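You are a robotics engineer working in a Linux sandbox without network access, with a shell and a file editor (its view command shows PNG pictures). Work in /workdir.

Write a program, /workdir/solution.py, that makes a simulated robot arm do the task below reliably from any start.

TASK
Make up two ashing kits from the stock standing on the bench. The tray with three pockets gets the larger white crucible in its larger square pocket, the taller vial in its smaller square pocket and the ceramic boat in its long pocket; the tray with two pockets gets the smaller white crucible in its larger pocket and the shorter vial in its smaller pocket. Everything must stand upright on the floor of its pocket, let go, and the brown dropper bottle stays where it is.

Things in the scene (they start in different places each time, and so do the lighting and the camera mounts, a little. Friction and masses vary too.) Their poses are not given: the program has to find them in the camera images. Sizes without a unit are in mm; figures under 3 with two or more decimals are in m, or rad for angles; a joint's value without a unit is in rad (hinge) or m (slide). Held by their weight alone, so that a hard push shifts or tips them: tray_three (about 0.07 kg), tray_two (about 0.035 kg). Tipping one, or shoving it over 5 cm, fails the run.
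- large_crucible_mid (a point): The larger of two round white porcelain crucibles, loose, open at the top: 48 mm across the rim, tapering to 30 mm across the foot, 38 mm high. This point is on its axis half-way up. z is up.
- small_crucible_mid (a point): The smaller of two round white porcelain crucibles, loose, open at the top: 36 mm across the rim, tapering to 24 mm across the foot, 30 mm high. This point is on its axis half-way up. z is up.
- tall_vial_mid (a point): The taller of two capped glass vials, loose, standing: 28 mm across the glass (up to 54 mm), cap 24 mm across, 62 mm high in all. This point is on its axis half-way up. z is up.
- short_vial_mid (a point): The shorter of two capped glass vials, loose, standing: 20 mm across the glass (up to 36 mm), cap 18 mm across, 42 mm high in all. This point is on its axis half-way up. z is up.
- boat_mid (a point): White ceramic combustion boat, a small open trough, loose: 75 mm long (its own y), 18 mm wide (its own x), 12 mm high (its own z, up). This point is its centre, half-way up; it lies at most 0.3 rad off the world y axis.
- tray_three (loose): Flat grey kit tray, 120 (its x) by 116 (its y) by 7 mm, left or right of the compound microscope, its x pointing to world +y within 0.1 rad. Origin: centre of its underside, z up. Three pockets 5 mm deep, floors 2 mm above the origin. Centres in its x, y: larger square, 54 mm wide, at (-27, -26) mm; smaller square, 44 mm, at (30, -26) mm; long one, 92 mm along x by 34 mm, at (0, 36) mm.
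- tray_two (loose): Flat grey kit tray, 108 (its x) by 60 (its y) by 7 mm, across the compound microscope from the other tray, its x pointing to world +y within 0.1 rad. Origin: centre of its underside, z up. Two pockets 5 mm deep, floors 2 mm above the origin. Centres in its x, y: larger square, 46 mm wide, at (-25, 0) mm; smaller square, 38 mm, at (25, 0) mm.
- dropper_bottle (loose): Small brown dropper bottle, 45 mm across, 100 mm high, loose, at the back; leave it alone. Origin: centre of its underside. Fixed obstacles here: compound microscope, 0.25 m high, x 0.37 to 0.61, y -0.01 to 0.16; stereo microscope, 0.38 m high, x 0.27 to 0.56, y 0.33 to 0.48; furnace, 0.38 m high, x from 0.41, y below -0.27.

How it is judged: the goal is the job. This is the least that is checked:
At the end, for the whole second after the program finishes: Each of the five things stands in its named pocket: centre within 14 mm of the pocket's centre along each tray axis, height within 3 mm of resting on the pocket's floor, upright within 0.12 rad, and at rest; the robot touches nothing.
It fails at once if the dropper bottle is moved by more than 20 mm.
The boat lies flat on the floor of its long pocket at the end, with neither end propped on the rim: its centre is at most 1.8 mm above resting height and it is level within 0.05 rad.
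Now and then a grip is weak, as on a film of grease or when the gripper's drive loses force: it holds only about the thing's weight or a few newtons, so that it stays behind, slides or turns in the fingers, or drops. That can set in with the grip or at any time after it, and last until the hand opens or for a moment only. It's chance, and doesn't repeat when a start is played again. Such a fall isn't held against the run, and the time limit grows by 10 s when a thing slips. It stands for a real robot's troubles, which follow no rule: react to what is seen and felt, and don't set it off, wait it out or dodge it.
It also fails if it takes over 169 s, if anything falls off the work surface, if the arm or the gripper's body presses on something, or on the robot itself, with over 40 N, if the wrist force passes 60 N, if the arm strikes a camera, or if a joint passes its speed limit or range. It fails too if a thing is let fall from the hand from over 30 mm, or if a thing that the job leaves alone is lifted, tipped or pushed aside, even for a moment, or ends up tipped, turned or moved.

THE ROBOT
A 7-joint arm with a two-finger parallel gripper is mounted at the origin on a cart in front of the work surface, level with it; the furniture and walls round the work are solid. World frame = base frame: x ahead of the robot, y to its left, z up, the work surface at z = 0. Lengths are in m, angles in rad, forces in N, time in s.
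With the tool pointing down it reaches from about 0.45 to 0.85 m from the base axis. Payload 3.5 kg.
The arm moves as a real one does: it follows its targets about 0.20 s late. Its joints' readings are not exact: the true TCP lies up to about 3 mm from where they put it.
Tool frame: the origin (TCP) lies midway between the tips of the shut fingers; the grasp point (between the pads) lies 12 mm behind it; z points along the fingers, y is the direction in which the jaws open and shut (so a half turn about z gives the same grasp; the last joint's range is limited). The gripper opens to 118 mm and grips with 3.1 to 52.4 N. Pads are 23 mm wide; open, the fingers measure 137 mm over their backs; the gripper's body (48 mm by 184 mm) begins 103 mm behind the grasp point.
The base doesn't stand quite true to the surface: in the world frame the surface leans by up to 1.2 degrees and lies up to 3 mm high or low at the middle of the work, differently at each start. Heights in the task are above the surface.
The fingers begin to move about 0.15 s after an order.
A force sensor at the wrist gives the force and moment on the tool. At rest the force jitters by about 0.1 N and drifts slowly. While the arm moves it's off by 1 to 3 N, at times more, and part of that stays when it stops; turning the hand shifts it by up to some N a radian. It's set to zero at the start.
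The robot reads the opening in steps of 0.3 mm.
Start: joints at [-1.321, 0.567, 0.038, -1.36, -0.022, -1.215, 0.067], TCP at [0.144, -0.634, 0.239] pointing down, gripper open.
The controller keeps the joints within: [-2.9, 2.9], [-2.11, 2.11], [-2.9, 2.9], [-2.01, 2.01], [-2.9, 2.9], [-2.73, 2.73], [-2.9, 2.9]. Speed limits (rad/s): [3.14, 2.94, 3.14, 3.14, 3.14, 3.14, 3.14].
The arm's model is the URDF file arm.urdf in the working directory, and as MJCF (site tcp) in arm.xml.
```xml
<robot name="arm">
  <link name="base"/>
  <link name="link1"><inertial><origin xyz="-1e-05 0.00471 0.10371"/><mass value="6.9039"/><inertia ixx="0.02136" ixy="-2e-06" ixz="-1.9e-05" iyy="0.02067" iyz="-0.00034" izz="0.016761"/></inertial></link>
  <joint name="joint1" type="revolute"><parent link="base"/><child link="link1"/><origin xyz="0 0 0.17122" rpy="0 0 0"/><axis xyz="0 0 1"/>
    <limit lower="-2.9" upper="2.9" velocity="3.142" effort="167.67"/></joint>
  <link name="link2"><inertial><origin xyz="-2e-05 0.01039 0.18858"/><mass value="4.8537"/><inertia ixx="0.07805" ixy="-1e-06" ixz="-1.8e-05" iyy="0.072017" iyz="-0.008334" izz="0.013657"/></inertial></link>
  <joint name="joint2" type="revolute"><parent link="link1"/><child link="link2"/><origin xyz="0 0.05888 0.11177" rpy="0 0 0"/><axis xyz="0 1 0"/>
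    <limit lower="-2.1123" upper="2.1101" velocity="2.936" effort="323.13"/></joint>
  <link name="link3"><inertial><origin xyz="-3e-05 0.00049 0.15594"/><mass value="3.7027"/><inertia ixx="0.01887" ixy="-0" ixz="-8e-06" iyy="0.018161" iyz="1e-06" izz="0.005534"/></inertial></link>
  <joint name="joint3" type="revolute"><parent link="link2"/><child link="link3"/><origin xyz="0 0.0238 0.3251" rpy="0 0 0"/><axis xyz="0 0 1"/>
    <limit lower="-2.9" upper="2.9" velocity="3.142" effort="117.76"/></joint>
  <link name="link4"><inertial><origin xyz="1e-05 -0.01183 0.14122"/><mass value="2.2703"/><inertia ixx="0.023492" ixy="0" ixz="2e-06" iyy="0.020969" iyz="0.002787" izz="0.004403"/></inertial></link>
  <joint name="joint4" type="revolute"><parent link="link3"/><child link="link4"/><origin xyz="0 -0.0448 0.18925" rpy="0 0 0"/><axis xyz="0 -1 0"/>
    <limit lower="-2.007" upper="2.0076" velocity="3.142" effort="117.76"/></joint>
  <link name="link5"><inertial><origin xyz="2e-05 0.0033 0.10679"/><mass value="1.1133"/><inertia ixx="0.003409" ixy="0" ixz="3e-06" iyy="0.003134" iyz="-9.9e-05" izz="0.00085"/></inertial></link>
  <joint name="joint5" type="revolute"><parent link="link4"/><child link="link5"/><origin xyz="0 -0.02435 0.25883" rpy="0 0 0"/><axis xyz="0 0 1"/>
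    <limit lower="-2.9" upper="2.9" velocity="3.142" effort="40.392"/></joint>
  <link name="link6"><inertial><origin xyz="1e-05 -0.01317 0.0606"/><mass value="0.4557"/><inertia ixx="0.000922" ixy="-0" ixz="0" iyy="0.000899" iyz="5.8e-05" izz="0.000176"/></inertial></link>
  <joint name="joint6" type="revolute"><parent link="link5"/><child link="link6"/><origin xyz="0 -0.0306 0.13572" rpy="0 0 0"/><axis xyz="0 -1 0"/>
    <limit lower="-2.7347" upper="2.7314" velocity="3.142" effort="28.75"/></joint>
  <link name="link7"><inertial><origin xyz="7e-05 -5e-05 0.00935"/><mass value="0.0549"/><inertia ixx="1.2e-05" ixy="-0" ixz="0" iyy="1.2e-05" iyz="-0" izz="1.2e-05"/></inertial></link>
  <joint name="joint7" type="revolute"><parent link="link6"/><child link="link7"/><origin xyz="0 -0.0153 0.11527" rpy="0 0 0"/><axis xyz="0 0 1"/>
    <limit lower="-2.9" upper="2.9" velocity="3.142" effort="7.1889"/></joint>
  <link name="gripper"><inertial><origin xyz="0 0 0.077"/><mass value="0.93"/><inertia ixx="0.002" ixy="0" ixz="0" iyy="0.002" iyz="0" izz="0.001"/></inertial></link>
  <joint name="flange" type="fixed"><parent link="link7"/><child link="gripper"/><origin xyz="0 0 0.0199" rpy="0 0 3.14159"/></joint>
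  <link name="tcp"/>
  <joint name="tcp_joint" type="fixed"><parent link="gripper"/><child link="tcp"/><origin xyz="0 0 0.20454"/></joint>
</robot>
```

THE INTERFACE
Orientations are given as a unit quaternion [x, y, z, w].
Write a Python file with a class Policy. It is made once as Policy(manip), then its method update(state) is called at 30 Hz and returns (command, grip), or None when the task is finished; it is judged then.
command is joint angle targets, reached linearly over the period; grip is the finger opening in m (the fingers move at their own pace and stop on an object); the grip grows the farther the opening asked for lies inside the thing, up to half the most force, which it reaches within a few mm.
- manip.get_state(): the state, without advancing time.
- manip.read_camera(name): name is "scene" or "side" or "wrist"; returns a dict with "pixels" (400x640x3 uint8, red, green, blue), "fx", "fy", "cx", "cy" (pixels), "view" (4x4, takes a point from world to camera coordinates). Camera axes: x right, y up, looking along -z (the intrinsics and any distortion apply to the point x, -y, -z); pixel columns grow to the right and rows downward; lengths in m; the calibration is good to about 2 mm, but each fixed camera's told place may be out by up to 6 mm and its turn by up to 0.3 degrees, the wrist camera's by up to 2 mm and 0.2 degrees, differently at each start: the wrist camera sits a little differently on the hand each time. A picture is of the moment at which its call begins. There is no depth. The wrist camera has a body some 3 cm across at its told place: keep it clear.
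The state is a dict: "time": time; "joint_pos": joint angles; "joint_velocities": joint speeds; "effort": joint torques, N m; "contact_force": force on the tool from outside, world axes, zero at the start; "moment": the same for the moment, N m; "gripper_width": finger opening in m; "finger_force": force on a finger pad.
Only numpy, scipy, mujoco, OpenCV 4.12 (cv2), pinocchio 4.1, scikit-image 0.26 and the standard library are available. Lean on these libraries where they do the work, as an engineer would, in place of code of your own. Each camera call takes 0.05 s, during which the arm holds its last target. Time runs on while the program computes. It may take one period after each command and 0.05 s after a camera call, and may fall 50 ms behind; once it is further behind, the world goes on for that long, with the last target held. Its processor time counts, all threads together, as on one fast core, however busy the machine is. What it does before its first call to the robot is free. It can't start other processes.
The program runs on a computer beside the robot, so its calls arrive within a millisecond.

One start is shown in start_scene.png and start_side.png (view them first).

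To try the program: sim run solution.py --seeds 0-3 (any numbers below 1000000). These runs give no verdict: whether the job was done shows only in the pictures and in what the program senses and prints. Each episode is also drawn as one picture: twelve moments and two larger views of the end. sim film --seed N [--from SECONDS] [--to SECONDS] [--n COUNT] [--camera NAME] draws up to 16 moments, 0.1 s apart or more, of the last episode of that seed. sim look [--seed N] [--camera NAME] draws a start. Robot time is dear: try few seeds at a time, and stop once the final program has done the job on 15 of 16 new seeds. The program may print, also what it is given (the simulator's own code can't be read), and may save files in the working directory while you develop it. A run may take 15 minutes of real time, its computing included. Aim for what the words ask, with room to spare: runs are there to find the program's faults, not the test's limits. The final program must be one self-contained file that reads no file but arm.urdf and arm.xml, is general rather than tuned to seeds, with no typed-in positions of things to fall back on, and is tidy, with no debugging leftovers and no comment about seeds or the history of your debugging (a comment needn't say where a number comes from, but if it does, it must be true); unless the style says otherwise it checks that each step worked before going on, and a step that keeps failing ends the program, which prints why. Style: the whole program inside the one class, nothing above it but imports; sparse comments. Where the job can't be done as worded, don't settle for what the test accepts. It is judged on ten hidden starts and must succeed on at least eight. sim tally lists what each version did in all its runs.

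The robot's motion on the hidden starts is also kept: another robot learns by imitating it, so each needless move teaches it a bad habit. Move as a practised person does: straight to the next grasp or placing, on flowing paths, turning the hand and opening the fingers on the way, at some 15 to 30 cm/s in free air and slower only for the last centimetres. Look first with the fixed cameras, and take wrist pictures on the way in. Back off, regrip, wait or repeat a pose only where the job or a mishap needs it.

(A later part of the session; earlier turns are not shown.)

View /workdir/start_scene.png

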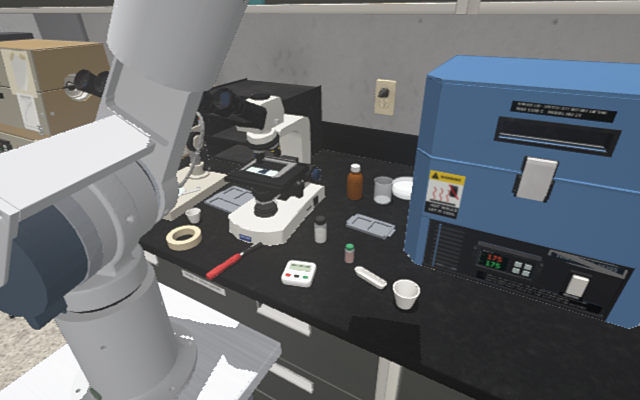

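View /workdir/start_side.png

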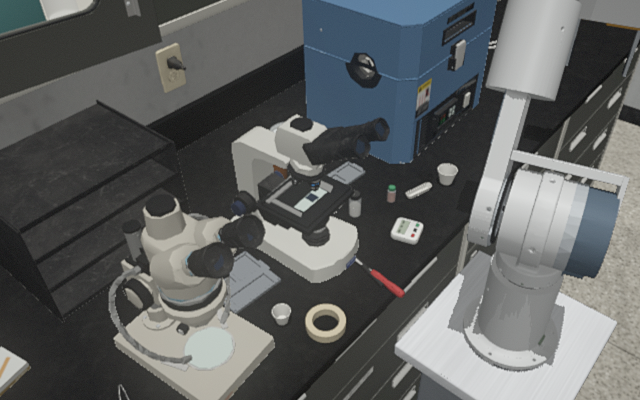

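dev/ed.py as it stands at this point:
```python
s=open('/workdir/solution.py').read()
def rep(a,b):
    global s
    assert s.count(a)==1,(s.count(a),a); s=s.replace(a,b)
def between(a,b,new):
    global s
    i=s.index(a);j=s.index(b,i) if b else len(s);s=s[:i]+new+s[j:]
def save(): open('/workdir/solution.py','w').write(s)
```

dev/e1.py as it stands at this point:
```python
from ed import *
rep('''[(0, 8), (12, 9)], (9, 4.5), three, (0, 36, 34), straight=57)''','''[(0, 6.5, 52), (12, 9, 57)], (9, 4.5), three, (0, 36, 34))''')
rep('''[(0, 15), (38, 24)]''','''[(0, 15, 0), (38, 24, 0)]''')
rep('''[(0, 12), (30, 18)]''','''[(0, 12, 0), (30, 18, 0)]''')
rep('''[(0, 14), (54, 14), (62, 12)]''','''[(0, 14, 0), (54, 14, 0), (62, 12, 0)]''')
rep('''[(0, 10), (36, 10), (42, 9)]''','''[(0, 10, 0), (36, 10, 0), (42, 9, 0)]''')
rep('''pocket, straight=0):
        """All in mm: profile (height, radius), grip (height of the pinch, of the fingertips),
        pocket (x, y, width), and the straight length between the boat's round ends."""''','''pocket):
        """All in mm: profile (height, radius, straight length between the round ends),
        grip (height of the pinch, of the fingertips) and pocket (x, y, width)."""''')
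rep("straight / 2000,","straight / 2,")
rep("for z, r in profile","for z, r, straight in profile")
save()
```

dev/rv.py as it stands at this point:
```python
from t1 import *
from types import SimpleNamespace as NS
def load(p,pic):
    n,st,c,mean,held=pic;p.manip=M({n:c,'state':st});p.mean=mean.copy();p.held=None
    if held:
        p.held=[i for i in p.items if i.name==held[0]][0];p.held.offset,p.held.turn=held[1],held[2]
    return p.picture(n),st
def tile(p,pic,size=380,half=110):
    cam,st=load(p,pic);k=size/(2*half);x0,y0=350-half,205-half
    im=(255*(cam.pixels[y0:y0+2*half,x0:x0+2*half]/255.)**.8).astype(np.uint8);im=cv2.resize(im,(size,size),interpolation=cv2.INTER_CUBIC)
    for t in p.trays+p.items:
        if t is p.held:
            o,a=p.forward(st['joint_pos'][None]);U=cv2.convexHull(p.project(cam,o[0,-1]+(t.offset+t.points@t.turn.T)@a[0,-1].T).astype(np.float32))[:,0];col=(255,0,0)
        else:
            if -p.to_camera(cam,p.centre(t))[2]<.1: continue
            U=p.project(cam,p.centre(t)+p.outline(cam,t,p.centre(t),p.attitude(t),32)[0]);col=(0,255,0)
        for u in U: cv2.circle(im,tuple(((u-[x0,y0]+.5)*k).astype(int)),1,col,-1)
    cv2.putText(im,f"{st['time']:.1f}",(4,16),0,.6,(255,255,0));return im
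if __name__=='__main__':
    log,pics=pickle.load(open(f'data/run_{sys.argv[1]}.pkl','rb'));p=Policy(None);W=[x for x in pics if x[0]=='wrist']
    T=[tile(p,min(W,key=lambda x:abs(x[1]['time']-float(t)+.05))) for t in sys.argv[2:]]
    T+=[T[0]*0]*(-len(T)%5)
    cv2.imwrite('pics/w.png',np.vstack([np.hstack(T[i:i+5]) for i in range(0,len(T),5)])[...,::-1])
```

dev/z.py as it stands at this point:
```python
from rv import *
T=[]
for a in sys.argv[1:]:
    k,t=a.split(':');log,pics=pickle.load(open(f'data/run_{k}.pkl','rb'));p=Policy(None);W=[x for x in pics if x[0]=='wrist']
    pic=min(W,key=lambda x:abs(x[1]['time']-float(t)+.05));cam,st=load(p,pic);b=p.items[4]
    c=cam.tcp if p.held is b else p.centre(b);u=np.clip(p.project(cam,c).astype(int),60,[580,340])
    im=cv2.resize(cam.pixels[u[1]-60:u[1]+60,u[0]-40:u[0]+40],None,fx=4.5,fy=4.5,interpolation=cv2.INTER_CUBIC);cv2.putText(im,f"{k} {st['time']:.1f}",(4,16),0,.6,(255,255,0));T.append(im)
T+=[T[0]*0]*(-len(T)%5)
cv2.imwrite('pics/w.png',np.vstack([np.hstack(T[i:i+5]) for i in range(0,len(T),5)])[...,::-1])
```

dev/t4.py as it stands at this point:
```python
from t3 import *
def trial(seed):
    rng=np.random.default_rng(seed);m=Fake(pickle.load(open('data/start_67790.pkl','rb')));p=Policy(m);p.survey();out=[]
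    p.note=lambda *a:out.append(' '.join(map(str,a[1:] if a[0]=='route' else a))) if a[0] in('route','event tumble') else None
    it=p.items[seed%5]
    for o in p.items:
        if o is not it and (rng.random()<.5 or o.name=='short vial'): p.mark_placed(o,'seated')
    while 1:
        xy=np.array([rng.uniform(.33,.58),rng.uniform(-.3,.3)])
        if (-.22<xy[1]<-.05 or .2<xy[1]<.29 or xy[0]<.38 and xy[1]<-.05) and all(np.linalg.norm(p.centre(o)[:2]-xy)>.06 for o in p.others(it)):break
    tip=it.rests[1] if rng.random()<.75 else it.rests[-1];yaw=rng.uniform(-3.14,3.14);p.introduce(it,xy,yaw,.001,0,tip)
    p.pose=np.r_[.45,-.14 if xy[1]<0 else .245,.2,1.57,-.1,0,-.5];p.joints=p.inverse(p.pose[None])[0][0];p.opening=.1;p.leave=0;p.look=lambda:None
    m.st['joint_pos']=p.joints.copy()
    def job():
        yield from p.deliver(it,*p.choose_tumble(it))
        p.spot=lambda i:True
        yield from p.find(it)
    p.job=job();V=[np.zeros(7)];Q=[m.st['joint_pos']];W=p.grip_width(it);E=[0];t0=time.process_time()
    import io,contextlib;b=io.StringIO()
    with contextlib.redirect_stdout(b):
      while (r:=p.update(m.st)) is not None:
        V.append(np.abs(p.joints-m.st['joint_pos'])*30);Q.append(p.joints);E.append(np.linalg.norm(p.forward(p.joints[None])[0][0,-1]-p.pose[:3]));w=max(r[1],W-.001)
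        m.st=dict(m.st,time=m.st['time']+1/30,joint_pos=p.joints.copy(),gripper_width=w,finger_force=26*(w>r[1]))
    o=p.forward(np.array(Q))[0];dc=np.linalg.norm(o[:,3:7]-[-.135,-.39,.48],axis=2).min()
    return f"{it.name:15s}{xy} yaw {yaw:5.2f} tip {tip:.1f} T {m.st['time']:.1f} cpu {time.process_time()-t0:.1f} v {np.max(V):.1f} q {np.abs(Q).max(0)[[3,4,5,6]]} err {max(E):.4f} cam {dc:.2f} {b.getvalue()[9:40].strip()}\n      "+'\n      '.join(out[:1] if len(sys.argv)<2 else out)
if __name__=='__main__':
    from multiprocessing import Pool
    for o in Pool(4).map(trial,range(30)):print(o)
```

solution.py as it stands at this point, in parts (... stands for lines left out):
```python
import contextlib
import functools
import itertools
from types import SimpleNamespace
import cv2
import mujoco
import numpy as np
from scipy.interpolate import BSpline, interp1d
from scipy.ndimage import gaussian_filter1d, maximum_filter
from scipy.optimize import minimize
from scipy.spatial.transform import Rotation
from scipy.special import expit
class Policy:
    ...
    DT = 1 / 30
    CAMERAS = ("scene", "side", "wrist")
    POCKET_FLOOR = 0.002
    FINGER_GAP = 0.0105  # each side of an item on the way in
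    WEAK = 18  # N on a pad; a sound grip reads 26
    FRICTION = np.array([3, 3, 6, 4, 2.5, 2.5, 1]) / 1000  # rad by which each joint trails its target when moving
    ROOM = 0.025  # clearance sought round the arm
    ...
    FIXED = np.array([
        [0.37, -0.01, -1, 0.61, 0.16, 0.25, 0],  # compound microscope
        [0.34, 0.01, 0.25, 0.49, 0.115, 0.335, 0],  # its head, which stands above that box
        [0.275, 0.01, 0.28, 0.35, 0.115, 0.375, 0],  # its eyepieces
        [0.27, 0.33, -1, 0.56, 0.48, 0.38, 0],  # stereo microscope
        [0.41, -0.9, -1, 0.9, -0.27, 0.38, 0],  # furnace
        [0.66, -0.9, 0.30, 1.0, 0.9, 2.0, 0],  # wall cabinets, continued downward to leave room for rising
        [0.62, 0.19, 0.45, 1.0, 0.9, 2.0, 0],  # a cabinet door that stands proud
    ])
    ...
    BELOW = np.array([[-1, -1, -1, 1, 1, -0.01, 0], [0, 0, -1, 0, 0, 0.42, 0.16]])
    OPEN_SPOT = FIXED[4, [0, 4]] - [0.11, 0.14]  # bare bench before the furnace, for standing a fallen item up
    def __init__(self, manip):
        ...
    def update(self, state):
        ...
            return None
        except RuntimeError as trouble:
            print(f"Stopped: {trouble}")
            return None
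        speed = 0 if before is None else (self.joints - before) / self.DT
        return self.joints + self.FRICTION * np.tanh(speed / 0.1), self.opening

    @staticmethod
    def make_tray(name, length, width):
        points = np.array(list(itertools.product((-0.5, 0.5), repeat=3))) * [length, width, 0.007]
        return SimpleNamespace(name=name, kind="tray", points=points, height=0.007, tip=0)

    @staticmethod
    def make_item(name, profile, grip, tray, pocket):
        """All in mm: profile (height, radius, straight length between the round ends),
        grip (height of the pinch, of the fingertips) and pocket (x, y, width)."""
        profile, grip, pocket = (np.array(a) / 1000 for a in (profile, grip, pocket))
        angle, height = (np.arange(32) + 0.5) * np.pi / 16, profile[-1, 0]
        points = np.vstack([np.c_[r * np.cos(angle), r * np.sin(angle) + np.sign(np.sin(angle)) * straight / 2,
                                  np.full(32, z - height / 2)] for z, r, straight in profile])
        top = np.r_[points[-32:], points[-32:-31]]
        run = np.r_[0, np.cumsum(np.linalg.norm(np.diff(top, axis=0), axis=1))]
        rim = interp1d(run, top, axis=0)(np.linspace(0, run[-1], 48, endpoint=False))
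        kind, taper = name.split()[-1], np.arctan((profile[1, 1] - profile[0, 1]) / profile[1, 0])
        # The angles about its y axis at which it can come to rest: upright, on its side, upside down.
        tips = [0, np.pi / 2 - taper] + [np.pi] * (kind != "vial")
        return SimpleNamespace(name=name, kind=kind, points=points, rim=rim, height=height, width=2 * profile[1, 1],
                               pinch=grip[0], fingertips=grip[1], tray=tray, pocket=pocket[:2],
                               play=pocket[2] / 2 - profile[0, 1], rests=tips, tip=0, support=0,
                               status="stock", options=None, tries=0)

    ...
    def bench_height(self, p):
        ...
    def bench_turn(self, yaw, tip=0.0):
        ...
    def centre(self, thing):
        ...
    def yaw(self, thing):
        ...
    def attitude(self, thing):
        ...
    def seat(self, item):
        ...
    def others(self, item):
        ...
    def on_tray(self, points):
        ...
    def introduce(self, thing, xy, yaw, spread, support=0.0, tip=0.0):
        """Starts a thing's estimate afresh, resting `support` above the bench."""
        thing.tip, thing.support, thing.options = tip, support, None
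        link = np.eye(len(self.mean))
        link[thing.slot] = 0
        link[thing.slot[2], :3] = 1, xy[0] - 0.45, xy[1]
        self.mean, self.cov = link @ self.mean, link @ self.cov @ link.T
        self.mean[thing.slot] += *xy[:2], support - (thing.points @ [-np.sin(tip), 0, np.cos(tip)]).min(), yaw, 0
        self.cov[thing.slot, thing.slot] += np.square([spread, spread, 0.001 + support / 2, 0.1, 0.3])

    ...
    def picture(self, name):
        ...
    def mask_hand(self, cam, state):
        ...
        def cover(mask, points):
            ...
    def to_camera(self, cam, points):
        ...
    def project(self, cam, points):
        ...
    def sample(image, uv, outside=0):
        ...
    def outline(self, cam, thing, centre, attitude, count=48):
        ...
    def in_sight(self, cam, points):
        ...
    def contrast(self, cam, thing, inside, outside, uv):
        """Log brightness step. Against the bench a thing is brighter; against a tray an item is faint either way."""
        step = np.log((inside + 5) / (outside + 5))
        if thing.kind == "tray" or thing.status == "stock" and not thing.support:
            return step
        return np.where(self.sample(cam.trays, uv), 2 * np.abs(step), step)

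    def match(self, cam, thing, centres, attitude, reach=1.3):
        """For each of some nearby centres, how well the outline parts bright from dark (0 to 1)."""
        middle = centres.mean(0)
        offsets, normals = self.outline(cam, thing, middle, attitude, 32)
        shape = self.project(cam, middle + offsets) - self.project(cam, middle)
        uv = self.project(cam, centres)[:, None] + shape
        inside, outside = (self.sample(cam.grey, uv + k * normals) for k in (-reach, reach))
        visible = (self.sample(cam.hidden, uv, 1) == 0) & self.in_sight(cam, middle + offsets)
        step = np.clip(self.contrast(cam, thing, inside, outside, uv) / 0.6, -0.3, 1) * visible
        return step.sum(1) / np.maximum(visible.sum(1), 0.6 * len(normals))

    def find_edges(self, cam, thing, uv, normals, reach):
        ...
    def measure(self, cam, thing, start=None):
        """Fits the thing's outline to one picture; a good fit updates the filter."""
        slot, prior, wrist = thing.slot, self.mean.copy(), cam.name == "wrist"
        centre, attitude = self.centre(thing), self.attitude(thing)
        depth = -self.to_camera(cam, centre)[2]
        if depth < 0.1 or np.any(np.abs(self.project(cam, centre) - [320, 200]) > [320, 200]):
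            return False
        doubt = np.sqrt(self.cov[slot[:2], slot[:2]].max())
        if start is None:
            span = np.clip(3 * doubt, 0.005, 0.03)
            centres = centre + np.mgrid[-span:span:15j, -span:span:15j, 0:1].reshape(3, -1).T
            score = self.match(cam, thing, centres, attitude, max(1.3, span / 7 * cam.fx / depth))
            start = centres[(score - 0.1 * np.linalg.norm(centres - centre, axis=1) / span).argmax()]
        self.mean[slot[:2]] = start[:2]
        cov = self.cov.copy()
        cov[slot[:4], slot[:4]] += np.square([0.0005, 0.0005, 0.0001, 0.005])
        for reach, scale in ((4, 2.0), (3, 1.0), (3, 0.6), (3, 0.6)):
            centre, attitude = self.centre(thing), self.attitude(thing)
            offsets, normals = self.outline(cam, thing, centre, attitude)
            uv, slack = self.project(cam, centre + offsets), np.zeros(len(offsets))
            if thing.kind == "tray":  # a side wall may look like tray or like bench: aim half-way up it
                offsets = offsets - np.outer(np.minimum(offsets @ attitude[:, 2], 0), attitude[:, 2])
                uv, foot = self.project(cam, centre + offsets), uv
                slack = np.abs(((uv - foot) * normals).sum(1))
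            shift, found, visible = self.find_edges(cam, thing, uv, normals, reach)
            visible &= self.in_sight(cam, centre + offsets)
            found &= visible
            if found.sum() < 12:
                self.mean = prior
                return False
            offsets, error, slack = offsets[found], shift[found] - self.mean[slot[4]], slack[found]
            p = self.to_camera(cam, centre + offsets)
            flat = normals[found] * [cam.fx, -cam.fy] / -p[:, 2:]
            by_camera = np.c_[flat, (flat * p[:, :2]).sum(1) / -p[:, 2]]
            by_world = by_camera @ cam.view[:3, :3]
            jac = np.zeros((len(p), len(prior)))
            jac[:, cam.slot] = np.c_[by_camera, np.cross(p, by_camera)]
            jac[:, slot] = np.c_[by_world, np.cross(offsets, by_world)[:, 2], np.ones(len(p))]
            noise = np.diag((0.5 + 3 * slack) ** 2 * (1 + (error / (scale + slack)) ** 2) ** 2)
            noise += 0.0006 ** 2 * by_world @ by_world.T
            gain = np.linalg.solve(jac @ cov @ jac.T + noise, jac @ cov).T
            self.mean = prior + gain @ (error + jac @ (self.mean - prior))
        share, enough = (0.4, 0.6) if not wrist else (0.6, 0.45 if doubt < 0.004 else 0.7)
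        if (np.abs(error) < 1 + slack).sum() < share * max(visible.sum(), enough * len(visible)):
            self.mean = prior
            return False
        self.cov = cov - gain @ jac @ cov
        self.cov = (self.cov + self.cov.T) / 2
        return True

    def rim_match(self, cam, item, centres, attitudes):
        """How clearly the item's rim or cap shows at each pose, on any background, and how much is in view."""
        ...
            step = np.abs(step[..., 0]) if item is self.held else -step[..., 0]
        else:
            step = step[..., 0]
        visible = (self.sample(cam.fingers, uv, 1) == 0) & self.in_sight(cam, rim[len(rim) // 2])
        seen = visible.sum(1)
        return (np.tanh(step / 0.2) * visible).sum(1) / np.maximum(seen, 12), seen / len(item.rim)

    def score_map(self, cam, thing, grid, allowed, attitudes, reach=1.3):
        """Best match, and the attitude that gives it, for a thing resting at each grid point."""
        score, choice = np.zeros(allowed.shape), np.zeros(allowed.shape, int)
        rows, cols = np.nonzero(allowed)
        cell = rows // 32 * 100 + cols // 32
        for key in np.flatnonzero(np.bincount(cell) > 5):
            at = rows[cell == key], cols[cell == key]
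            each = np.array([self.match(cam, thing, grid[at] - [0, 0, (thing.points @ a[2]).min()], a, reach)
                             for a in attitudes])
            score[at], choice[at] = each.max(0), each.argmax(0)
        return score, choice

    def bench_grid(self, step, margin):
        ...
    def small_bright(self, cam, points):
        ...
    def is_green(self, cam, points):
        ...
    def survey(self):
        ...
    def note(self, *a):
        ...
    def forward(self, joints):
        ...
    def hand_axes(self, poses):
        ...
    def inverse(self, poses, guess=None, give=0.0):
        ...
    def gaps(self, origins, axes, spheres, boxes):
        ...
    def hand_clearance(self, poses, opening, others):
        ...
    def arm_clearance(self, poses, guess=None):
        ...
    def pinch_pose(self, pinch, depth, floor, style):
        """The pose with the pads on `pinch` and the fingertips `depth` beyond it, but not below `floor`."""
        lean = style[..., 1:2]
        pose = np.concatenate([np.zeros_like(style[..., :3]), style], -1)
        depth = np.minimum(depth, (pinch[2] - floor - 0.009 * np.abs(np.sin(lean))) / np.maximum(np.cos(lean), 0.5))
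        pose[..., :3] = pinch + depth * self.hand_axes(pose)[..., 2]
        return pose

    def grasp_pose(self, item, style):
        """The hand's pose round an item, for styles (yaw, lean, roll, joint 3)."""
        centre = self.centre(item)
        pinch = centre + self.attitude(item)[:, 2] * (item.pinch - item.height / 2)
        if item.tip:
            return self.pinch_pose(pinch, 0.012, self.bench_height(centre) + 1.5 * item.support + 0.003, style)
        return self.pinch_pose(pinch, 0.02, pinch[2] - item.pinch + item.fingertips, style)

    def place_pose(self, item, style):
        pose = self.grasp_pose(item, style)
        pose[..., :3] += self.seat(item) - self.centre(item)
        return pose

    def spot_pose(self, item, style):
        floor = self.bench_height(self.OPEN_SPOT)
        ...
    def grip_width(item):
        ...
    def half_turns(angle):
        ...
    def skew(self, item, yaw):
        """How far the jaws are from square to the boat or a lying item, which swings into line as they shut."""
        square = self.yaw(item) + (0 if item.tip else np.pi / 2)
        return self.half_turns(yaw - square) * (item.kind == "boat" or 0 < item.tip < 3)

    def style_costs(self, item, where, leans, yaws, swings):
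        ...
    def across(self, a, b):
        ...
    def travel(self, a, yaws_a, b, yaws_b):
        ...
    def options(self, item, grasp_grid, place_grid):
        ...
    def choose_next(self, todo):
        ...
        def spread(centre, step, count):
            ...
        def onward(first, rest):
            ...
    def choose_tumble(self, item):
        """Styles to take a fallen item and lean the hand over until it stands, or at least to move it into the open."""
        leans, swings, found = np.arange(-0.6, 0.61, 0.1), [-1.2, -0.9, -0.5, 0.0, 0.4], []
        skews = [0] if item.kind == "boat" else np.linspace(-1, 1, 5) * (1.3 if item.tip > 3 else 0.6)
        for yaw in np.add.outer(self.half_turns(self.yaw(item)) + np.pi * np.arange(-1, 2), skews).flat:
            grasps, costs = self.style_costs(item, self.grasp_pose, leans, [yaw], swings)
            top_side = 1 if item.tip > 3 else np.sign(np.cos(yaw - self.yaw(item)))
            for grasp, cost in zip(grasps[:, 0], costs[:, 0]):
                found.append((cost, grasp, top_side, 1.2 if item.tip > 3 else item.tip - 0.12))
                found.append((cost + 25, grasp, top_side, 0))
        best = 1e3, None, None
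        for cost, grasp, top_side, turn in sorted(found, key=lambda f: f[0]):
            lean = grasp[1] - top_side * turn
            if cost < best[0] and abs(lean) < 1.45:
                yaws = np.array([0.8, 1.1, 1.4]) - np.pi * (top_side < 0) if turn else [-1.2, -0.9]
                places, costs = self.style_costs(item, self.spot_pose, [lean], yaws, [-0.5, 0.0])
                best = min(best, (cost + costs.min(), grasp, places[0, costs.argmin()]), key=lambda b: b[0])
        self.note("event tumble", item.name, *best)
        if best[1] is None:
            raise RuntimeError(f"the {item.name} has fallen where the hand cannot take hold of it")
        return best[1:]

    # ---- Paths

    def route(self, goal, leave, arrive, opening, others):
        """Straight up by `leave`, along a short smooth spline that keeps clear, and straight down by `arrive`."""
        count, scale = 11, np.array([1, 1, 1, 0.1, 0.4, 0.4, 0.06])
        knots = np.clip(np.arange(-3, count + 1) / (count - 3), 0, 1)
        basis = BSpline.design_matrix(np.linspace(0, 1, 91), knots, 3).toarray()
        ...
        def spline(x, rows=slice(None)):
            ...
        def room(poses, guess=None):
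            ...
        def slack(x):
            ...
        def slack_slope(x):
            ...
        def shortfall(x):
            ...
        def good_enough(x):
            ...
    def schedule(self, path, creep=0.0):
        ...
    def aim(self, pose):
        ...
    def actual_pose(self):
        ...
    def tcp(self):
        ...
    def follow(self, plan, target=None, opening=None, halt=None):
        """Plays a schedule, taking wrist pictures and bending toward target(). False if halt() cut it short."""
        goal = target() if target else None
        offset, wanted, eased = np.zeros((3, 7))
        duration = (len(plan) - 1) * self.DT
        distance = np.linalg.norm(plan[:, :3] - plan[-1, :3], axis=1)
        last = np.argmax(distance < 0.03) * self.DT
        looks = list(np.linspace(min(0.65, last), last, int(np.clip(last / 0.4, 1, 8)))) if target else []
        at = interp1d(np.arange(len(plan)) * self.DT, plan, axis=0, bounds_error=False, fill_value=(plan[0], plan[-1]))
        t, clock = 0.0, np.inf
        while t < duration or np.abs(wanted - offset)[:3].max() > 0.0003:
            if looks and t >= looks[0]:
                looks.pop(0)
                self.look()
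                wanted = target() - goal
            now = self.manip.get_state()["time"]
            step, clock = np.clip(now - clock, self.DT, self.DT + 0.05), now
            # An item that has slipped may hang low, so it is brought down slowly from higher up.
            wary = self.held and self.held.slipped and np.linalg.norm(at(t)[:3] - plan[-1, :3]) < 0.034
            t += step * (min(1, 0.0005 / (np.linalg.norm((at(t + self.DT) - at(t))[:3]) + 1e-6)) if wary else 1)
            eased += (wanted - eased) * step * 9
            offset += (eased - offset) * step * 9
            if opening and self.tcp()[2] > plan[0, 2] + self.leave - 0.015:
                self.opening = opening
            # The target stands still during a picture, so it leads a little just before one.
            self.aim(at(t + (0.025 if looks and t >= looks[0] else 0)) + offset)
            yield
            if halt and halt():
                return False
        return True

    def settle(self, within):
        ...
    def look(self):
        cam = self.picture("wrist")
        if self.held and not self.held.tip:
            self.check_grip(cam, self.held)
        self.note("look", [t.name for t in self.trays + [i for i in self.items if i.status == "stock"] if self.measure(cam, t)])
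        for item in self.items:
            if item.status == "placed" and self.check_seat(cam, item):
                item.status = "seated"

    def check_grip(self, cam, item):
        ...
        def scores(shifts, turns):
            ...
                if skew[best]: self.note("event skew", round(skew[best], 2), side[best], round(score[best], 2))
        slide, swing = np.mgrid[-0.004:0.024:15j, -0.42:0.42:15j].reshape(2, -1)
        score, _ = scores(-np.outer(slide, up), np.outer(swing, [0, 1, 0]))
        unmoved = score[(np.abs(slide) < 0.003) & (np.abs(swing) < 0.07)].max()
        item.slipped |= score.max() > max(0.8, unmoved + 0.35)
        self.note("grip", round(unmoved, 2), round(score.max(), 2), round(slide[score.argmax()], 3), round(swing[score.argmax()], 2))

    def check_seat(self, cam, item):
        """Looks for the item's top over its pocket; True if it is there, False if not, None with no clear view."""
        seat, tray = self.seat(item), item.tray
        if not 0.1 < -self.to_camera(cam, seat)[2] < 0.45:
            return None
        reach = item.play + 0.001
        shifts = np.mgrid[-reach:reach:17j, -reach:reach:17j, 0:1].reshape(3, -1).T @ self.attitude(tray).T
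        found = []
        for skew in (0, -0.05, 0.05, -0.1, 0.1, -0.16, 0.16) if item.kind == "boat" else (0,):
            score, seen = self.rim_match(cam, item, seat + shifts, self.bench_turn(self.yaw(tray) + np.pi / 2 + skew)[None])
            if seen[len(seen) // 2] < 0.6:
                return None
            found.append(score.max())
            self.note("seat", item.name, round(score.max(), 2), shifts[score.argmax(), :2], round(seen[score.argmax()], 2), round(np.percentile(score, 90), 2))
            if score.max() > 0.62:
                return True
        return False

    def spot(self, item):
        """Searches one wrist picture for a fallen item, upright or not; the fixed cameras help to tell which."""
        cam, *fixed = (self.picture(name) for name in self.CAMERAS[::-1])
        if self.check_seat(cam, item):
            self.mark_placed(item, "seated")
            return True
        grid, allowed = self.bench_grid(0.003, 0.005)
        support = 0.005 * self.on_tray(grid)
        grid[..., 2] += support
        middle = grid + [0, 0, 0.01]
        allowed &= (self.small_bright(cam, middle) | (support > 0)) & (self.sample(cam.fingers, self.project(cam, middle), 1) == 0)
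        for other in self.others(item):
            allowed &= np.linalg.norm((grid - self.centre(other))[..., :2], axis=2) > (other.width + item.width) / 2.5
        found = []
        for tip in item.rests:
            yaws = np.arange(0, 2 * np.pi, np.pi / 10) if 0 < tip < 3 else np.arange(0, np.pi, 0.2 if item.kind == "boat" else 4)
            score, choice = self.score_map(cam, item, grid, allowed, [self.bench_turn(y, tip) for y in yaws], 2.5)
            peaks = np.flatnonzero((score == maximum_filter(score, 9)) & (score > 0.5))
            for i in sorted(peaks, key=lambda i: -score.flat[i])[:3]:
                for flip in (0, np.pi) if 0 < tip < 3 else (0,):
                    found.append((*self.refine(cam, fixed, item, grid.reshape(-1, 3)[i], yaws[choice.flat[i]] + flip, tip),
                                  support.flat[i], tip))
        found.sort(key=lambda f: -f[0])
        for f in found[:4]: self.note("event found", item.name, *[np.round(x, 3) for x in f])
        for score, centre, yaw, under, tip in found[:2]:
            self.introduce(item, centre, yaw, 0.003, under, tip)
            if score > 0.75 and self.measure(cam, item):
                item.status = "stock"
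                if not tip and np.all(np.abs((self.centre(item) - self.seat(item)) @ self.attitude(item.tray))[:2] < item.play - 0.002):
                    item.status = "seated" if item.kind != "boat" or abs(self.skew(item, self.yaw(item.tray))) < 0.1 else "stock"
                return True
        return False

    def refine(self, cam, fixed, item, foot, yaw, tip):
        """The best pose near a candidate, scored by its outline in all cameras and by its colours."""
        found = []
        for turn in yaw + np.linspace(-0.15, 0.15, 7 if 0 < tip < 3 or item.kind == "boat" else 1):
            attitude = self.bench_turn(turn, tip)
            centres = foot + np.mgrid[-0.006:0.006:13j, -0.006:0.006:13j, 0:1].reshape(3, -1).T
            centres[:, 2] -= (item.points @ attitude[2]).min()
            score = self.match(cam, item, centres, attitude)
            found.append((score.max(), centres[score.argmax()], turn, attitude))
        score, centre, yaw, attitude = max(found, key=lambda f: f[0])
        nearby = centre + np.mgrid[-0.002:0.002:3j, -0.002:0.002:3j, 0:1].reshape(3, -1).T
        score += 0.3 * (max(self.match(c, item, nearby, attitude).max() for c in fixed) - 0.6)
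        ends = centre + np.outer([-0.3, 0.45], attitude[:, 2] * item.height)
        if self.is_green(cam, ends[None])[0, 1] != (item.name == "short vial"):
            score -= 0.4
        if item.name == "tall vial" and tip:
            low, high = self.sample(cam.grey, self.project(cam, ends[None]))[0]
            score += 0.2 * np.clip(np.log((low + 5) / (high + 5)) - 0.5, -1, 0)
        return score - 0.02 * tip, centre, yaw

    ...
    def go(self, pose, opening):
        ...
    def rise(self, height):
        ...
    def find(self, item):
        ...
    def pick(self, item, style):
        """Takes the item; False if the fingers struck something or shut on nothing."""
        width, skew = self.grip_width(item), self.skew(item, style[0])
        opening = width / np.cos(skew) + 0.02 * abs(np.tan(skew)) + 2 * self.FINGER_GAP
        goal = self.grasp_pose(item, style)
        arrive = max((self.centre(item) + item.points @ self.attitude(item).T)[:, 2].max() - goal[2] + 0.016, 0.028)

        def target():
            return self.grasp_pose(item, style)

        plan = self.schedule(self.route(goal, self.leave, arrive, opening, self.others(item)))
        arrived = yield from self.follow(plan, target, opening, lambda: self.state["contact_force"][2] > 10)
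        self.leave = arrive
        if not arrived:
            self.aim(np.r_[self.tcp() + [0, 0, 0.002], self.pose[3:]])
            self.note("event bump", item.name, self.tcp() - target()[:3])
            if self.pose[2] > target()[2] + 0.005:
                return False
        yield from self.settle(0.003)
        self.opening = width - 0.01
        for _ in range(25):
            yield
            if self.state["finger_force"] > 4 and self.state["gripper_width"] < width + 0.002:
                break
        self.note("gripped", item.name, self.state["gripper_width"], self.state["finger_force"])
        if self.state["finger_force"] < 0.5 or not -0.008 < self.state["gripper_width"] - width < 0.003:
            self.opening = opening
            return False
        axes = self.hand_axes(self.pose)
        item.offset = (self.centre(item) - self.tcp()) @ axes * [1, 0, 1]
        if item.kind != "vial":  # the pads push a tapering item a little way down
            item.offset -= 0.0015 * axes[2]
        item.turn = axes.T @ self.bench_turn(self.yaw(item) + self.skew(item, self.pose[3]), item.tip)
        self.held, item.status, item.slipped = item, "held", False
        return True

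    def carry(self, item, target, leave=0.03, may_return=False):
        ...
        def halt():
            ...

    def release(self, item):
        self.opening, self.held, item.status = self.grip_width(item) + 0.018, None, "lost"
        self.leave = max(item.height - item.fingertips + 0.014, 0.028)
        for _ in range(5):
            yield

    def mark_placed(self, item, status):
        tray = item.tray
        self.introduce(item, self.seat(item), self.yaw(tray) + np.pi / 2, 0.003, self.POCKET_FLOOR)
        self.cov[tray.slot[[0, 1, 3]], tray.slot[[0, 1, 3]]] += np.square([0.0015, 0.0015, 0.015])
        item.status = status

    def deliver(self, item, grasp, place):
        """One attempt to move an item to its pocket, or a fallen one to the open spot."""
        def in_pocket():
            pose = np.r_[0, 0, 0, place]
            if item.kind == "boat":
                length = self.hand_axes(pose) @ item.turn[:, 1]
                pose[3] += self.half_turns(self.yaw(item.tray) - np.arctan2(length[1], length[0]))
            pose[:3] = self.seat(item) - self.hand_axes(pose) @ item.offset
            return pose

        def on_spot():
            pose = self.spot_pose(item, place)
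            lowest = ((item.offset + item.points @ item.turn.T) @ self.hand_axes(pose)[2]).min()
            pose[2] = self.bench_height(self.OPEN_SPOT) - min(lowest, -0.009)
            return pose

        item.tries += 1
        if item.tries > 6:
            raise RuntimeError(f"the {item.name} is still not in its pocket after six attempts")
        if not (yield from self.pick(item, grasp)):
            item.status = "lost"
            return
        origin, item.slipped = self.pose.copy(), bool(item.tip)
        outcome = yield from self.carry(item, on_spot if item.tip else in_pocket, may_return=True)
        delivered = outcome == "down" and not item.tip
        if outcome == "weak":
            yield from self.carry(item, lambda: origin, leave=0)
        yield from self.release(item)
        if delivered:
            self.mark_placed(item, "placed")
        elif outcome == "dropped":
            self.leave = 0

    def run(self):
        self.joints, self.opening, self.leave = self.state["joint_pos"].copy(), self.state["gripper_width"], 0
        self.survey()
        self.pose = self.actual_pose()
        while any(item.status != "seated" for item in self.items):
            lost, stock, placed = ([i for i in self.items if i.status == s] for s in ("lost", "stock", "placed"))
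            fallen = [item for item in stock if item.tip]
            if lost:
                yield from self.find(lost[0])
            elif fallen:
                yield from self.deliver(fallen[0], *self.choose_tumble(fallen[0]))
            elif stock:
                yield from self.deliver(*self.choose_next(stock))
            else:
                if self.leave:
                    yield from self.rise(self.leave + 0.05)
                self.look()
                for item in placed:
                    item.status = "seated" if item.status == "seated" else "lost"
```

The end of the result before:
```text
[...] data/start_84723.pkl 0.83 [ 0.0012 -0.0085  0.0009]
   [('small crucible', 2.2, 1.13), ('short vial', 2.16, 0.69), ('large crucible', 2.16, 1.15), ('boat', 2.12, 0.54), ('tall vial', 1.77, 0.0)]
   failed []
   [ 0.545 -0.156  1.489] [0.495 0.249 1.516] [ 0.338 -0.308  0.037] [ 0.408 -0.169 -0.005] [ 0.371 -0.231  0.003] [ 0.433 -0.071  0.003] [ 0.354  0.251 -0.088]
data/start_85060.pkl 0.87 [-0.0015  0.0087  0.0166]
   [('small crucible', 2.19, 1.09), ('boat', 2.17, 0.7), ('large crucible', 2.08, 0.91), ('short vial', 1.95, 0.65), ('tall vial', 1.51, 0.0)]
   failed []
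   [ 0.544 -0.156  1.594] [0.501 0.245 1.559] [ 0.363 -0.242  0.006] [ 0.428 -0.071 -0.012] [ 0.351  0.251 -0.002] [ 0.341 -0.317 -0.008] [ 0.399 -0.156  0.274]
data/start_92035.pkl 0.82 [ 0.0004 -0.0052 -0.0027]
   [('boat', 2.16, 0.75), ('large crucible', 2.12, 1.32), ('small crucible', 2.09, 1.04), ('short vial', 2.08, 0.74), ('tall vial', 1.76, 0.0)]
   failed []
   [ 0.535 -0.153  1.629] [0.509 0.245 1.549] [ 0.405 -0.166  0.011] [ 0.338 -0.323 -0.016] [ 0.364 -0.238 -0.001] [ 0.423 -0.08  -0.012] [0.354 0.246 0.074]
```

```bash
cd /workdir && export OMP_NUM_THREADS=1; cat > dev/e1.py <<'E'
from ed import *
# grip across either axis
rep('''        thing.tip, thing.support, thing.options = tip, support, None
''','''        thing.tip, thing.support, thing.options, thing.square = tip, support, None, np.pi / 2
''')
between('''    def grasp_pose(self''','''    def place_pose''','''    def grasp_pose(self, item, style):
        """The hand's pose round an item, for styles (yaw, lean, roll, joint 3)."""
        centre = self.centre(item)
        pinch = centre + self.attitude(item)[:, 2] * (item.pinch - item.height / 2)
        floor = self.bench_height(centre) + (0.009 if item.support else 0.003)
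        if item.tip:
            return self.pinch_pose(centre if item.square else pinch, 0.012, floor, style)
        return self.pinch_pose(pinch, 0.02, max(floor, pinch[2] - item.pinch + item.fingertips), style)

''')
between('''    @staticmethod
    def grip_width''','''    @staticmethod
    def half_turns''','''    @staticmethod
    def grip_width(item):
        """item.square is the hand's yaw less the item's: at zero the jaws shut along the axis it tips about."""
        if not item.tip:
            return item.width
        if not item.square:
            return np.ptp(item.points[:, 1])
        return item.height if item.tip < 3 else item.width

''')
rep('''        square = self.yaw(item) + (0 if item.tip else np.pi / 2)
        return self.half_turns(yaw - square) * (''','''        return self.half_turns(yaw - self.yaw(item) - item.square) * (''')
between('''        leans, swings, found = np''','''    # ---- Paths''','''        leans, swings, found = np.arange(-0.6, 0.61, 0.1), [-1.2, -0.9, -0.5, 0.0, 0.4], []
        for square in (0,) if item.kind == "crucible" else (0, np.pi / 2):
            item.square, by_ends = square, bool(square) == (item.kind == "vial")
            skews = np.linspace(-0.6, 0.6, 5) * (2 if item.tip > 3 and item.kind == "crucible" else 1)
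            if by_ends and item.kind != "crucible":
                skews = [0]
            for yaw in np.add.outer(self.half_turns(self.yaw(item) + square) + np.pi * np.arange(-1, 2), skews).flat:
                grasps, costs = self.style_costs(item, self.grasp_pose, leans, [yaw], swings)
                top_side = 1 if item.tip > 3 else np.sign(np.cos(yaw - self.yaw(item)))
                for grasp, cost in zip(grasps[:, 0], costs[:, 0]):
                    found.append((cost + 25, grasp, square, grasp[1], np.array([-1.2, -0.9]) + square))
                    if not square:
                        lean = grasp[1] - top_side * (1.2 if item.tip > 3 else item.tip - 0.12)
                        found.append((cost, grasp, square, lean, np.array([0.8, 1.1, 1.4]) - np.pi * (top_side < 0)))
        best = 1e3, None, None, 0
        for cost, grasp, square, lean, yaws in sorted(found, key=lambda f: f[0]):
            if cost < best[0] and abs(lean) < 1.45:
                item.square = square
                places, costs = self.style_costs(item, self.spot_pose, [lean], yaws, [-0.5, 0.0])
                best = min(best, (cost + costs.min(), grasp, places[0, costs.argmin()], square), key=lambda b: b[0])
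        self.note("event tumble", item.name, *best)
        _, grasp, place, item.square = best
        if grasp is None:
            raise RuntimeError(f"the {item.name} has fallen where the hand cannot take hold of it")
        return grasp, place

''')
rep('''    def score_map(self''','''    def lip(self, cam, item, centre, attitude):
        """How much brighter the boat's rim is than the wall just inside it: above zero when it is open side up."""
        inward = np.cross([0, 0, 1], np.roll(item.rim, -1, 0) - np.roll(item.rim, 1, 0))
        inward /= np.linalg.norm(inward, axis=1, keepdims=True)
        uv = self.project(cam, centre + np.array([item.rim + d * inward for d in (0.001, 0.003)]) @ attitude.T)
        rim, wall = np.log(self.sample(cam.grey, uv) + 8)
        visible = self.sample(cam.fingers, uv, 1).max(0) == 0
        return (rim - wall) @ visible / max(visible.sum(), 12)

    def score_map(self''')
rep('''            if item.status == "placed" and self.check_seat(cam, item):
                item.status = "seated"
''','''            if item.status == "placed":
                self.check_seat(cam, item)
''')
between('''    def check_seat''','''    def spot(self''','''    def check_seat(self, cam, item):
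        """Looks for the item's top over its pocket. If it is there it is seated, unless it touched down
        high enough to be propped on the pocket's edge: then it is taken up again."""
        seat, tray, boat = self.seat(item), item.tray, item.kind == "boat"
        if not 0.1 < -self.to_camera(cam, seat)[2] < 0.45:
            return False
        square = np.mgrid[-1:1:21j, -1:1:21j, 0:1].reshape(3, -1).T @ self.attitude(tray).T
        for skew in (0, -0.04, 0.04, -0.08, 0.08, -0.12, 0.12, -0.16, 0.16) if boat else (0,):
            centres = seat + square * (item.play - 0.03 * abs(skew))
            attitude = self.bench_turn(self.yaw(tray) + np.pi / 2 + skew)
            score, seen = self.rim_match(cam, item, centres, attitude[None])
            if seen[len(seen) // 2] < 0.6:
                return False
            centre = centres[score.argmax()]
            self.note("seat", item.name, round(score.max(), 2), (centre - seat)[:2], round(seen[score.argmax()], 2), boat and round(self.lip(cam, item, centre, attitude), 2))
            if score.max() > 0.56 and (not boat or self.lip(cam, item, centre, attitude) > 0.07):
                self.introduce(item, centre, self.yaw(tray) + np.pi / 2 + skew, 0.002, self.POCKET_FLOOR)
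                item.status = "stock" if item.propped else "seated"
                return True
        return False

''')
rep('''            self.mark_placed(item, "seated")
''','')
between('''                if not tip and np.all(np.abs((self''','''                return True
        return False

    def refine''','''                off = np.abs((self.centre(item) - self.seat(item)) @ self.attitude(item.tray))[:2].max()
                off += 0.04 * abs(self.skew(item, self.yaw(item.tray)))
                if not tip and not item.propped and off < item.play - 0.003:
                    item.status = "seated"
''')
between('''        found = []
        for turn in yaw +''','''        nearby = centre''','''        centre, turns = foot, np.linspace(-1, 1, 7) if 0 < tip < 3 or item.kind == "boat" else np.zeros(1)
        for span, turn, reach in ((0.006, 0.18, 1.5), (0.0015, 0.045, 0.7)):
            found = []
            for trial in yaw + turn * turns:
                attitude = self.bench_turn(trial, tip)
                centres = centre + span * np.mgrid[-1:1:11j, -1:1:11j, 0:1].reshape(3, -1).T
                centres[:, 2] = foot[2] - (item.points @ attitude[2]).min()
                score = self.match(cam, item, centres, attitude, reach, 1.0)
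                found.append((score.max(), centres[score.argmax()], trial, attitude))
            score, centre, yaw, attitude = max(found, key=lambda f: f[0])
        if item.kind == "boat" and not tip:
            score += 0.15 * np.tanh(self.lip(cam, item, centre, attitude) / 0.05)
''')
rep("attitude, reach=1.3):\n        \"\"\"For each","attitude, reach=1.3, full=0.6):\n        \"\"\"For each")
rep("outside, uv) / 0.6, -0.3","outside, uv) / full, -0.3")
between('''    def mark_placed''','''    def deliver''','''    def mark_placed(self, item):
        tray = item.tray
        self.introduce(item, self.seat(item), self.yaw(tray) + np.pi / 2, 0.003, self.POCKET_FLOOR)
        self.cov[tray.slot[[0, 1, 3]], tray.slot[[0, 1, 3]]] += np.square([0.0015, 0.0015, 0.015])
        item.status = "placed"

''')
rep('''self.mark_placed(item, "placed")''','''self.mark_placed(item)''')
rep('''        delivered = outcome == "down" and not item.tip
''','''        delivered = outcome == "down" and not item.tip
        item.propped = delivered and item.kind != "boat" and self.tcp()[2] > in_pocket()[2] + 0.004
''')
rep('''status="stock", options=None, tries=0)''','''status="stock", options=None, tries=0, propped=False)''')
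rep('''                    item.status = "seated" if item.status == "seated" else "lost"''','''                    if item.status == "placed":
                        item.status = "lost"''')
rep('''        if self.state["finger_force"] < 0.5 or not -0.008 < self.state["gripper_width"] - width < 0.003:''','''        if self.state["finger_force"] < 0.5 or not -0.002 - width / 8 < self.state["gripper_width"] - width < 0.003:''')
save()
E
python3 dev/e1.py; sed -i "s/p.mark_placed(o,'seated')/(p.mark_placed(o),setattr(o,'status','seated'))/" dev/t4.py; sed -i "s/W=p.grip_width(it);/W=0;/; s/w=max(r\[1\],W-.001)/w=max(r[1],p.grip_width(it)-.001)/" dev/t4.py
cat > dev/t10.py <<'E'
from rv import *
np.set_printoptions(precision=3)
for a in sys.argv[1:]:
    k,t,n=a.split(':');log,pics=pickle.load(open(f'data/run_{k}.pkl','rb'));p=Policy(None)
    i=min((i for i,x in enumerate(pics) if x[0]=='wrist'),key=lambda i:abs(pics[i][1]['time']-float(t)))
    d={x[0]:x[2] for x in pics[:2]};d.update({x[0]:x[2] for x in pics[i:i+3][::-1]});d['state']=pics[i][1];p.manip=M(d);p.mean=pics[i][3].copy()
    p.cov=np.eye(len(p.mean))*1e-7
    for o in p.items:o.square=np.pi/2
    it=p.items[int(n)];it.status='lost';N=[];p.note=lambda *a:N.append(a) if a[0]!='seat' else 0;t0=time.process_time();r=p.spot(it)
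    print(a,it.name,r,it.status,round(it.tip,2),f'cpu {time.process_time()-t0:.1f}',' | '.join(f'{x[2]} tip{x[6]} y{x[4]}' for x in N))
E
python3 dev/t10.py 80142:36.62:4 80142:37.48:4 80142:32.7:4 92035:28.8:4 92035:25.6:4 68458:17.1:4 85060:31.2:4 80142:43.9:4 80142:44.3:4 80142:56.1:4 92035:35.9:4 80142:7.4:0 80142:17.9:0 92035:7.1:1 92035:17.5:1 85060:7:3 85060:15.5:3 80142:52.7:2 68458:27.7:0; python3 dev/t4.py | grep -v event | cut -c1-150
```

```text
80142:36.62:4 boat True stock 1.37 cpu 1.3 1.045 tip1.365 y3.217 | 0.914 tip3.142 y0.06 | 0.676 tip0 y0.045 | 0.614 tip1.365 y6.358
80142:37.48:4 boat True stock 1.37 cpu 1.2 0.782 tip1.365 y3.217 | 0.667 tip3.142 y0.075 | 0.473 tip0 y0.075 | 0.369 tip1.365 y1.96
80142:32.7:4 boat True stock 0 cpu 1.3 1.151 tip0 y3.045 | 0.643 tip1.365 y3.037 | 0.59 tip1.365 y6.178 | 0.585 tip3.142 y3.06
92035:28.8:4 boat True stock 0 cpu 1.0 1.186 tip0 y0.26 | 0.692 tip1.365 y3.411 | 0.684 tip1.365 y6.552 | 0.542 tip3.142 y0.275
92035:25.6:4 boat True stock 0 cpu 0.8 0.909 tip0 y0.06 | 0.721 tip1.365 y0.075 | 0.605 tip3.142 y0.06 | 0.537 tip1.365 y3.232
68458:17.1:4 boat True stock 0 cpu 1.3 1.119 tip0 y2.925 | 1.11 tip0 y2.925 | 0.81 tip3.142 y2.925 | 0.704 tip1.365 y6.074
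85060:31.2:4 boat True stock 0 cpu 0.9 1.089 tip0 y0.28 | 0.724 tip1.365 y6.552 | 0.642 tip3.142 y0.275 | 0.576 tip1.365 y3.426
80142:43.9:4 boat False lost 1.37 cpu 1.3 0.667 tip0 y3.075 | 0.662 tip1.365 y3.082 | 0.652 tip1.365 y3.082 | 0.556 tip1.365 y4.652
80142:44.3:4 boat False lost 1.37 cpu 1.6 0.532 tip0 y-0.045 | 0.453 tip1.365 y3.082 | 0.442 tip1.365 y-0.075 | 0.438 tip1.365 y6.208
80142:56.1:4 boat False lost 1.37 cpu 1.7 0.615 tip3.142 y-0.06 | 0.613 tip1.365 y-0.03 | 0.503 tip1.365 y-0.06 | 0.494 tip1.365 y3.082
92035:35.9:4 boat False lost 1.37 cpu 1.5 0.545 tip0 y0.045 | 0.487 tip1.365 y6.358 | 0.475 tip3.142 y0.06 | 0.466 tip1.365 y3.187
80142:7.4:0 large crucible True stock 1.34 cpu 0.6 0.978 tip1.338 y3.8 | 0.393 tip1.338 y1.392 | 0.292 tip3.142 y0.0 | 0.286 tip1.338 y4.518
80142:17.9:0 large crucible False lost 1.34 cpu 0.6 0.706 tip0 y0.0 | 0.444 tip1.338 y1.631 | 0.328 tip1.338 y2.139 | 0.254 tip0 y0.0
92035:7.1:1 small crucible True stock 1.37 cpu 0.7 0.929 tip1.373 y4.174 | 0.421 tip1.373 y1.526 | 0.364 tip1.373 y0.165 | 0.347 tip0 y0.0
92035:17.5:1 small crucible True stock 0 cpu 0.8 0.881 tip0 y0.0 | 0.336 tip1.373 y1.675 | 0.326 tip1.373 y6.104 | 0.318 tip1.373 y0.897
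85060:7:3 short vial True stock 1.57 cpu 0.7 0.857 tip1.571 y3.83 | 0.429 tip1.571 y4.997 | 0.424 tip1.571 y6.987 | 0.35 tip1.571 y8.138
85060:15.5:3 short vial True stock 0 cpu 0.3 0.777 tip0 y0.0 | 0.185 tip1.571 y8.991 | -0.111 tip1.571 y4.727 | -0.145 tip1.571 y7.869
80142:52.7:2 tall vial False lost 1.57 cpu 0.6 0.609 tip0 y0.0 | 0.315 tip1.571 y4.637 | 0.309 tip1.571 y1.496 | 0.224 tip1.571 y7.794
68458:27.7:0 large crucible True stock 0 cpu 0.5 0.961 tip0 y0.0 | 0.447 tip1.338 y1.526 | 0.301 tip1.338 y4.877 | 0.277 tip1.338 y2.917
large crucible [ 0.337 -0.225] yaw  0.92 tip 1.3 T 10.2 cpu 2.7 v 2.8 q [1.974 1.077 1.617 2.186] err 0.0000 cam 0.34 
small crucible [ 0.537 -0.054] yaw -2.97 tip 1.4 T 11.9 cpu 1.5 v 2.9 q [1.977 1.567 1.346 2.777] err 0.0000 cam 0.35 
tall vial      [ 0.377 -0.267] yaw  0.99 tip 1.6 T 0.0 cpu 0.2 v 0.0 q [1.759 0.373 1.056 2.186] err 0.0000 cam 0.62 the tall vial has fallen where
short vial     [ 0.45  -0.204] yaw -2.43 tip 1.6 T 9.0 cpu 1.6 v 2.9 q [1.969 1.301 1.12  2.186] err 0.0000 cam 0.39 
boat           [ 0.482 -0.074] yaw -2.04 tip 3.1 T 8.8 cpu 3.4 v 2.8 q [1.968 1.113 1.329 2.746] err 0.0000 cam 0.34 
large crucible [ 0.343 -0.07 ] yaw -2.86 tip 1.3 T 0.0 cpu 0.3 v 0.0 q [1.759 0.373 1.056 2.186] err 0.0000 cam 0.62 the large crucible has fallen w
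small crucible [0.343 0.21 ] yaw  3.01 tip 1.4 T 0.0 cpu 0.3 v 0.0 q [1.732 0.404 0.978 1.401] err 0.0000 cam 0.69 the small crucible has fallen w
tall vial      [0.405 0.224] yaw  2.02 tip 1.6 T 10.4 cpu 2.0 v 2.6 q [1.967 1.166 1.376 2.525] err 0.0000 cam 0.43 
short vial     [ 0.547 -0.065] yaw -0.80 tip 1.6 T 12.3 cpu 3.0 v 2.9 q [1.96  1.228 1.621 2.73 ] err 0.0000 cam 0.25 
boat           [0.362 0.278] yaw -1.72 tip 1.4 T 0.0 cpu 0.1 v 0.0 q [1.732 0.404 0.978 1.401] err 0.0000 cam 0.69 the boat has fallen where the h
large crucible [ 0.458 -0.218] yaw  2.15 tip 1.3 T 9.4 cpu 2.0 v 2.8 q [1.968 1.291 1.711 2.186] err 0.0000 cam 0.36 
small crucible [0.367 0.257] yaw -2.33 tip 1.4 T 0.0 cpu 0.2 v 0.0 q [1.732 0.404 0.978 1.401] err 0.0000 cam 0.69 the small crucible has fallen w
tall vial      [0.554 0.215] yaw  0.26 tip 1.6 T 10.3 cpu 1.6 v 2.4 q [1.966 0.404 1.413 1.58 ] err 0.0000 cam 0.42 
short vial     [0.349 0.268] yaw -3.12 tip 1.6 T 0.0 cpu 0.2 v 0.0 q [1.732 0.404 0.978 1.401] err 0.0000 cam 0.69 the short vial has fallen where
boat           [ 0.573 -0.121] yaw  2.46 tip 1.4 T 10.1 cpu 2.5 v 2.6 q [1.967 0.827 1.877 2.807] err 0.0000 cam 0.29 
large crucible [ 0.473 -0.212] yaw -0.97 tip 1.3 T 11.2 cpu 2.4 v 2.9 q [1.97  1.385 1.767 2.794] err 0.0000 cam 0.25 
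small crucible [0.549 0.212] yaw  1.90 tip 1.4 T 11.3 cpu 1.6 v 2.4 q [1.968 1.11  1.706 2.733] err 0.0000 cam 0.25 
tall vial      [ 0.384 -0.069] yaw  0.70 tip 1.6 T 9.6 cpu 1.5 v 2.8 q [1.967 1.242 1.311 2.783] err 0.0000 cam 0.31 
short vial     [0.557 0.233] yaw -2.98 tip 1.6 T 10.2 cpu 1.3 v 2.4 q [1.967 0.786 1.34  2.006] err 0.0000 cam 0.42 
boat           [0.408 0.25 ] yaw -0.40 tip 3.1 T 10.1 cpu 1.2 v 2.4 q [1.944 1.33  1.326 2.174] err 0.0000 cam 0.39 
large crucible [ 0.49  -0.138] yaw -2.68 tip 1.3 T 13.5 cpu 3.0 v 2.8 q [1.97  1.385 1.602 2.71 ] err 0.0000 cam 0.25 
small crucible [ 0.578 -0.174] yaw  1.25 tip 3.1 T 10.0 cpu 2.5 v 2.7 q [1.968 0.92  1.491 2.807] err 0.0000 cam 0.26 
tall vial      [ 0.449 -0.102] yaw  1.87 tip 1.6 T 10.0 cpu 1.9 v 2.9 q [1.968 1.209 2.018 2.186] err 0.0000 cam 0.36 
short vial     [0.493 0.212] yaw -1.77 tip 1.6 T 10.2 cpu 1.5 v 1.4 q [1.967 0.626 1.431 1.512] err 0.0000 cam 0.42 
boat           [ 0.508 -0.054] yaw -2.95 tip 3.1 T 9.0 cpu 2.4 v 1.3 q [1.889 1.113 1.275 2.454] err 0.0000 cam 0.34 
large crucible [ 0.331 -0.184] yaw  1.80 tip 3.1 T 9.2 cpu 2.7 v 2.8 q [1.969 0.97  1.334 2.657] err 0.0000 cam 0.28 
small crucible [ 0.489 -0.198] yaw -2.04 tip 1.4 T 9.9 cpu 1.2 v 2.8 q [1.916 1.183 1.923 2.316] err 0.0000 cam 0.37 
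tall vial      [ 0.333 -0.181] yaw  2.78 tip 1.6 T 10.8 cpu 1.6 v 2.9 q [1.968 1.003 1.056 2.263] err 0.0000 cam 0.41 
short vial     [ 0.343 -0.102] yaw  2.83 tip 1.6 T 11.3 cpu 1.7 v 2.9 q [1.985 1.421 1.585 2.539] err 0.0000 cam 0.41 
boat           [ 0.362 -0.288] yaw -0.75 tip 1.4 T 9.0 cpu 1.6 v 2.0 q [1.969 1.241 1.316 2.821] err 0.0000 cam 0.32
```

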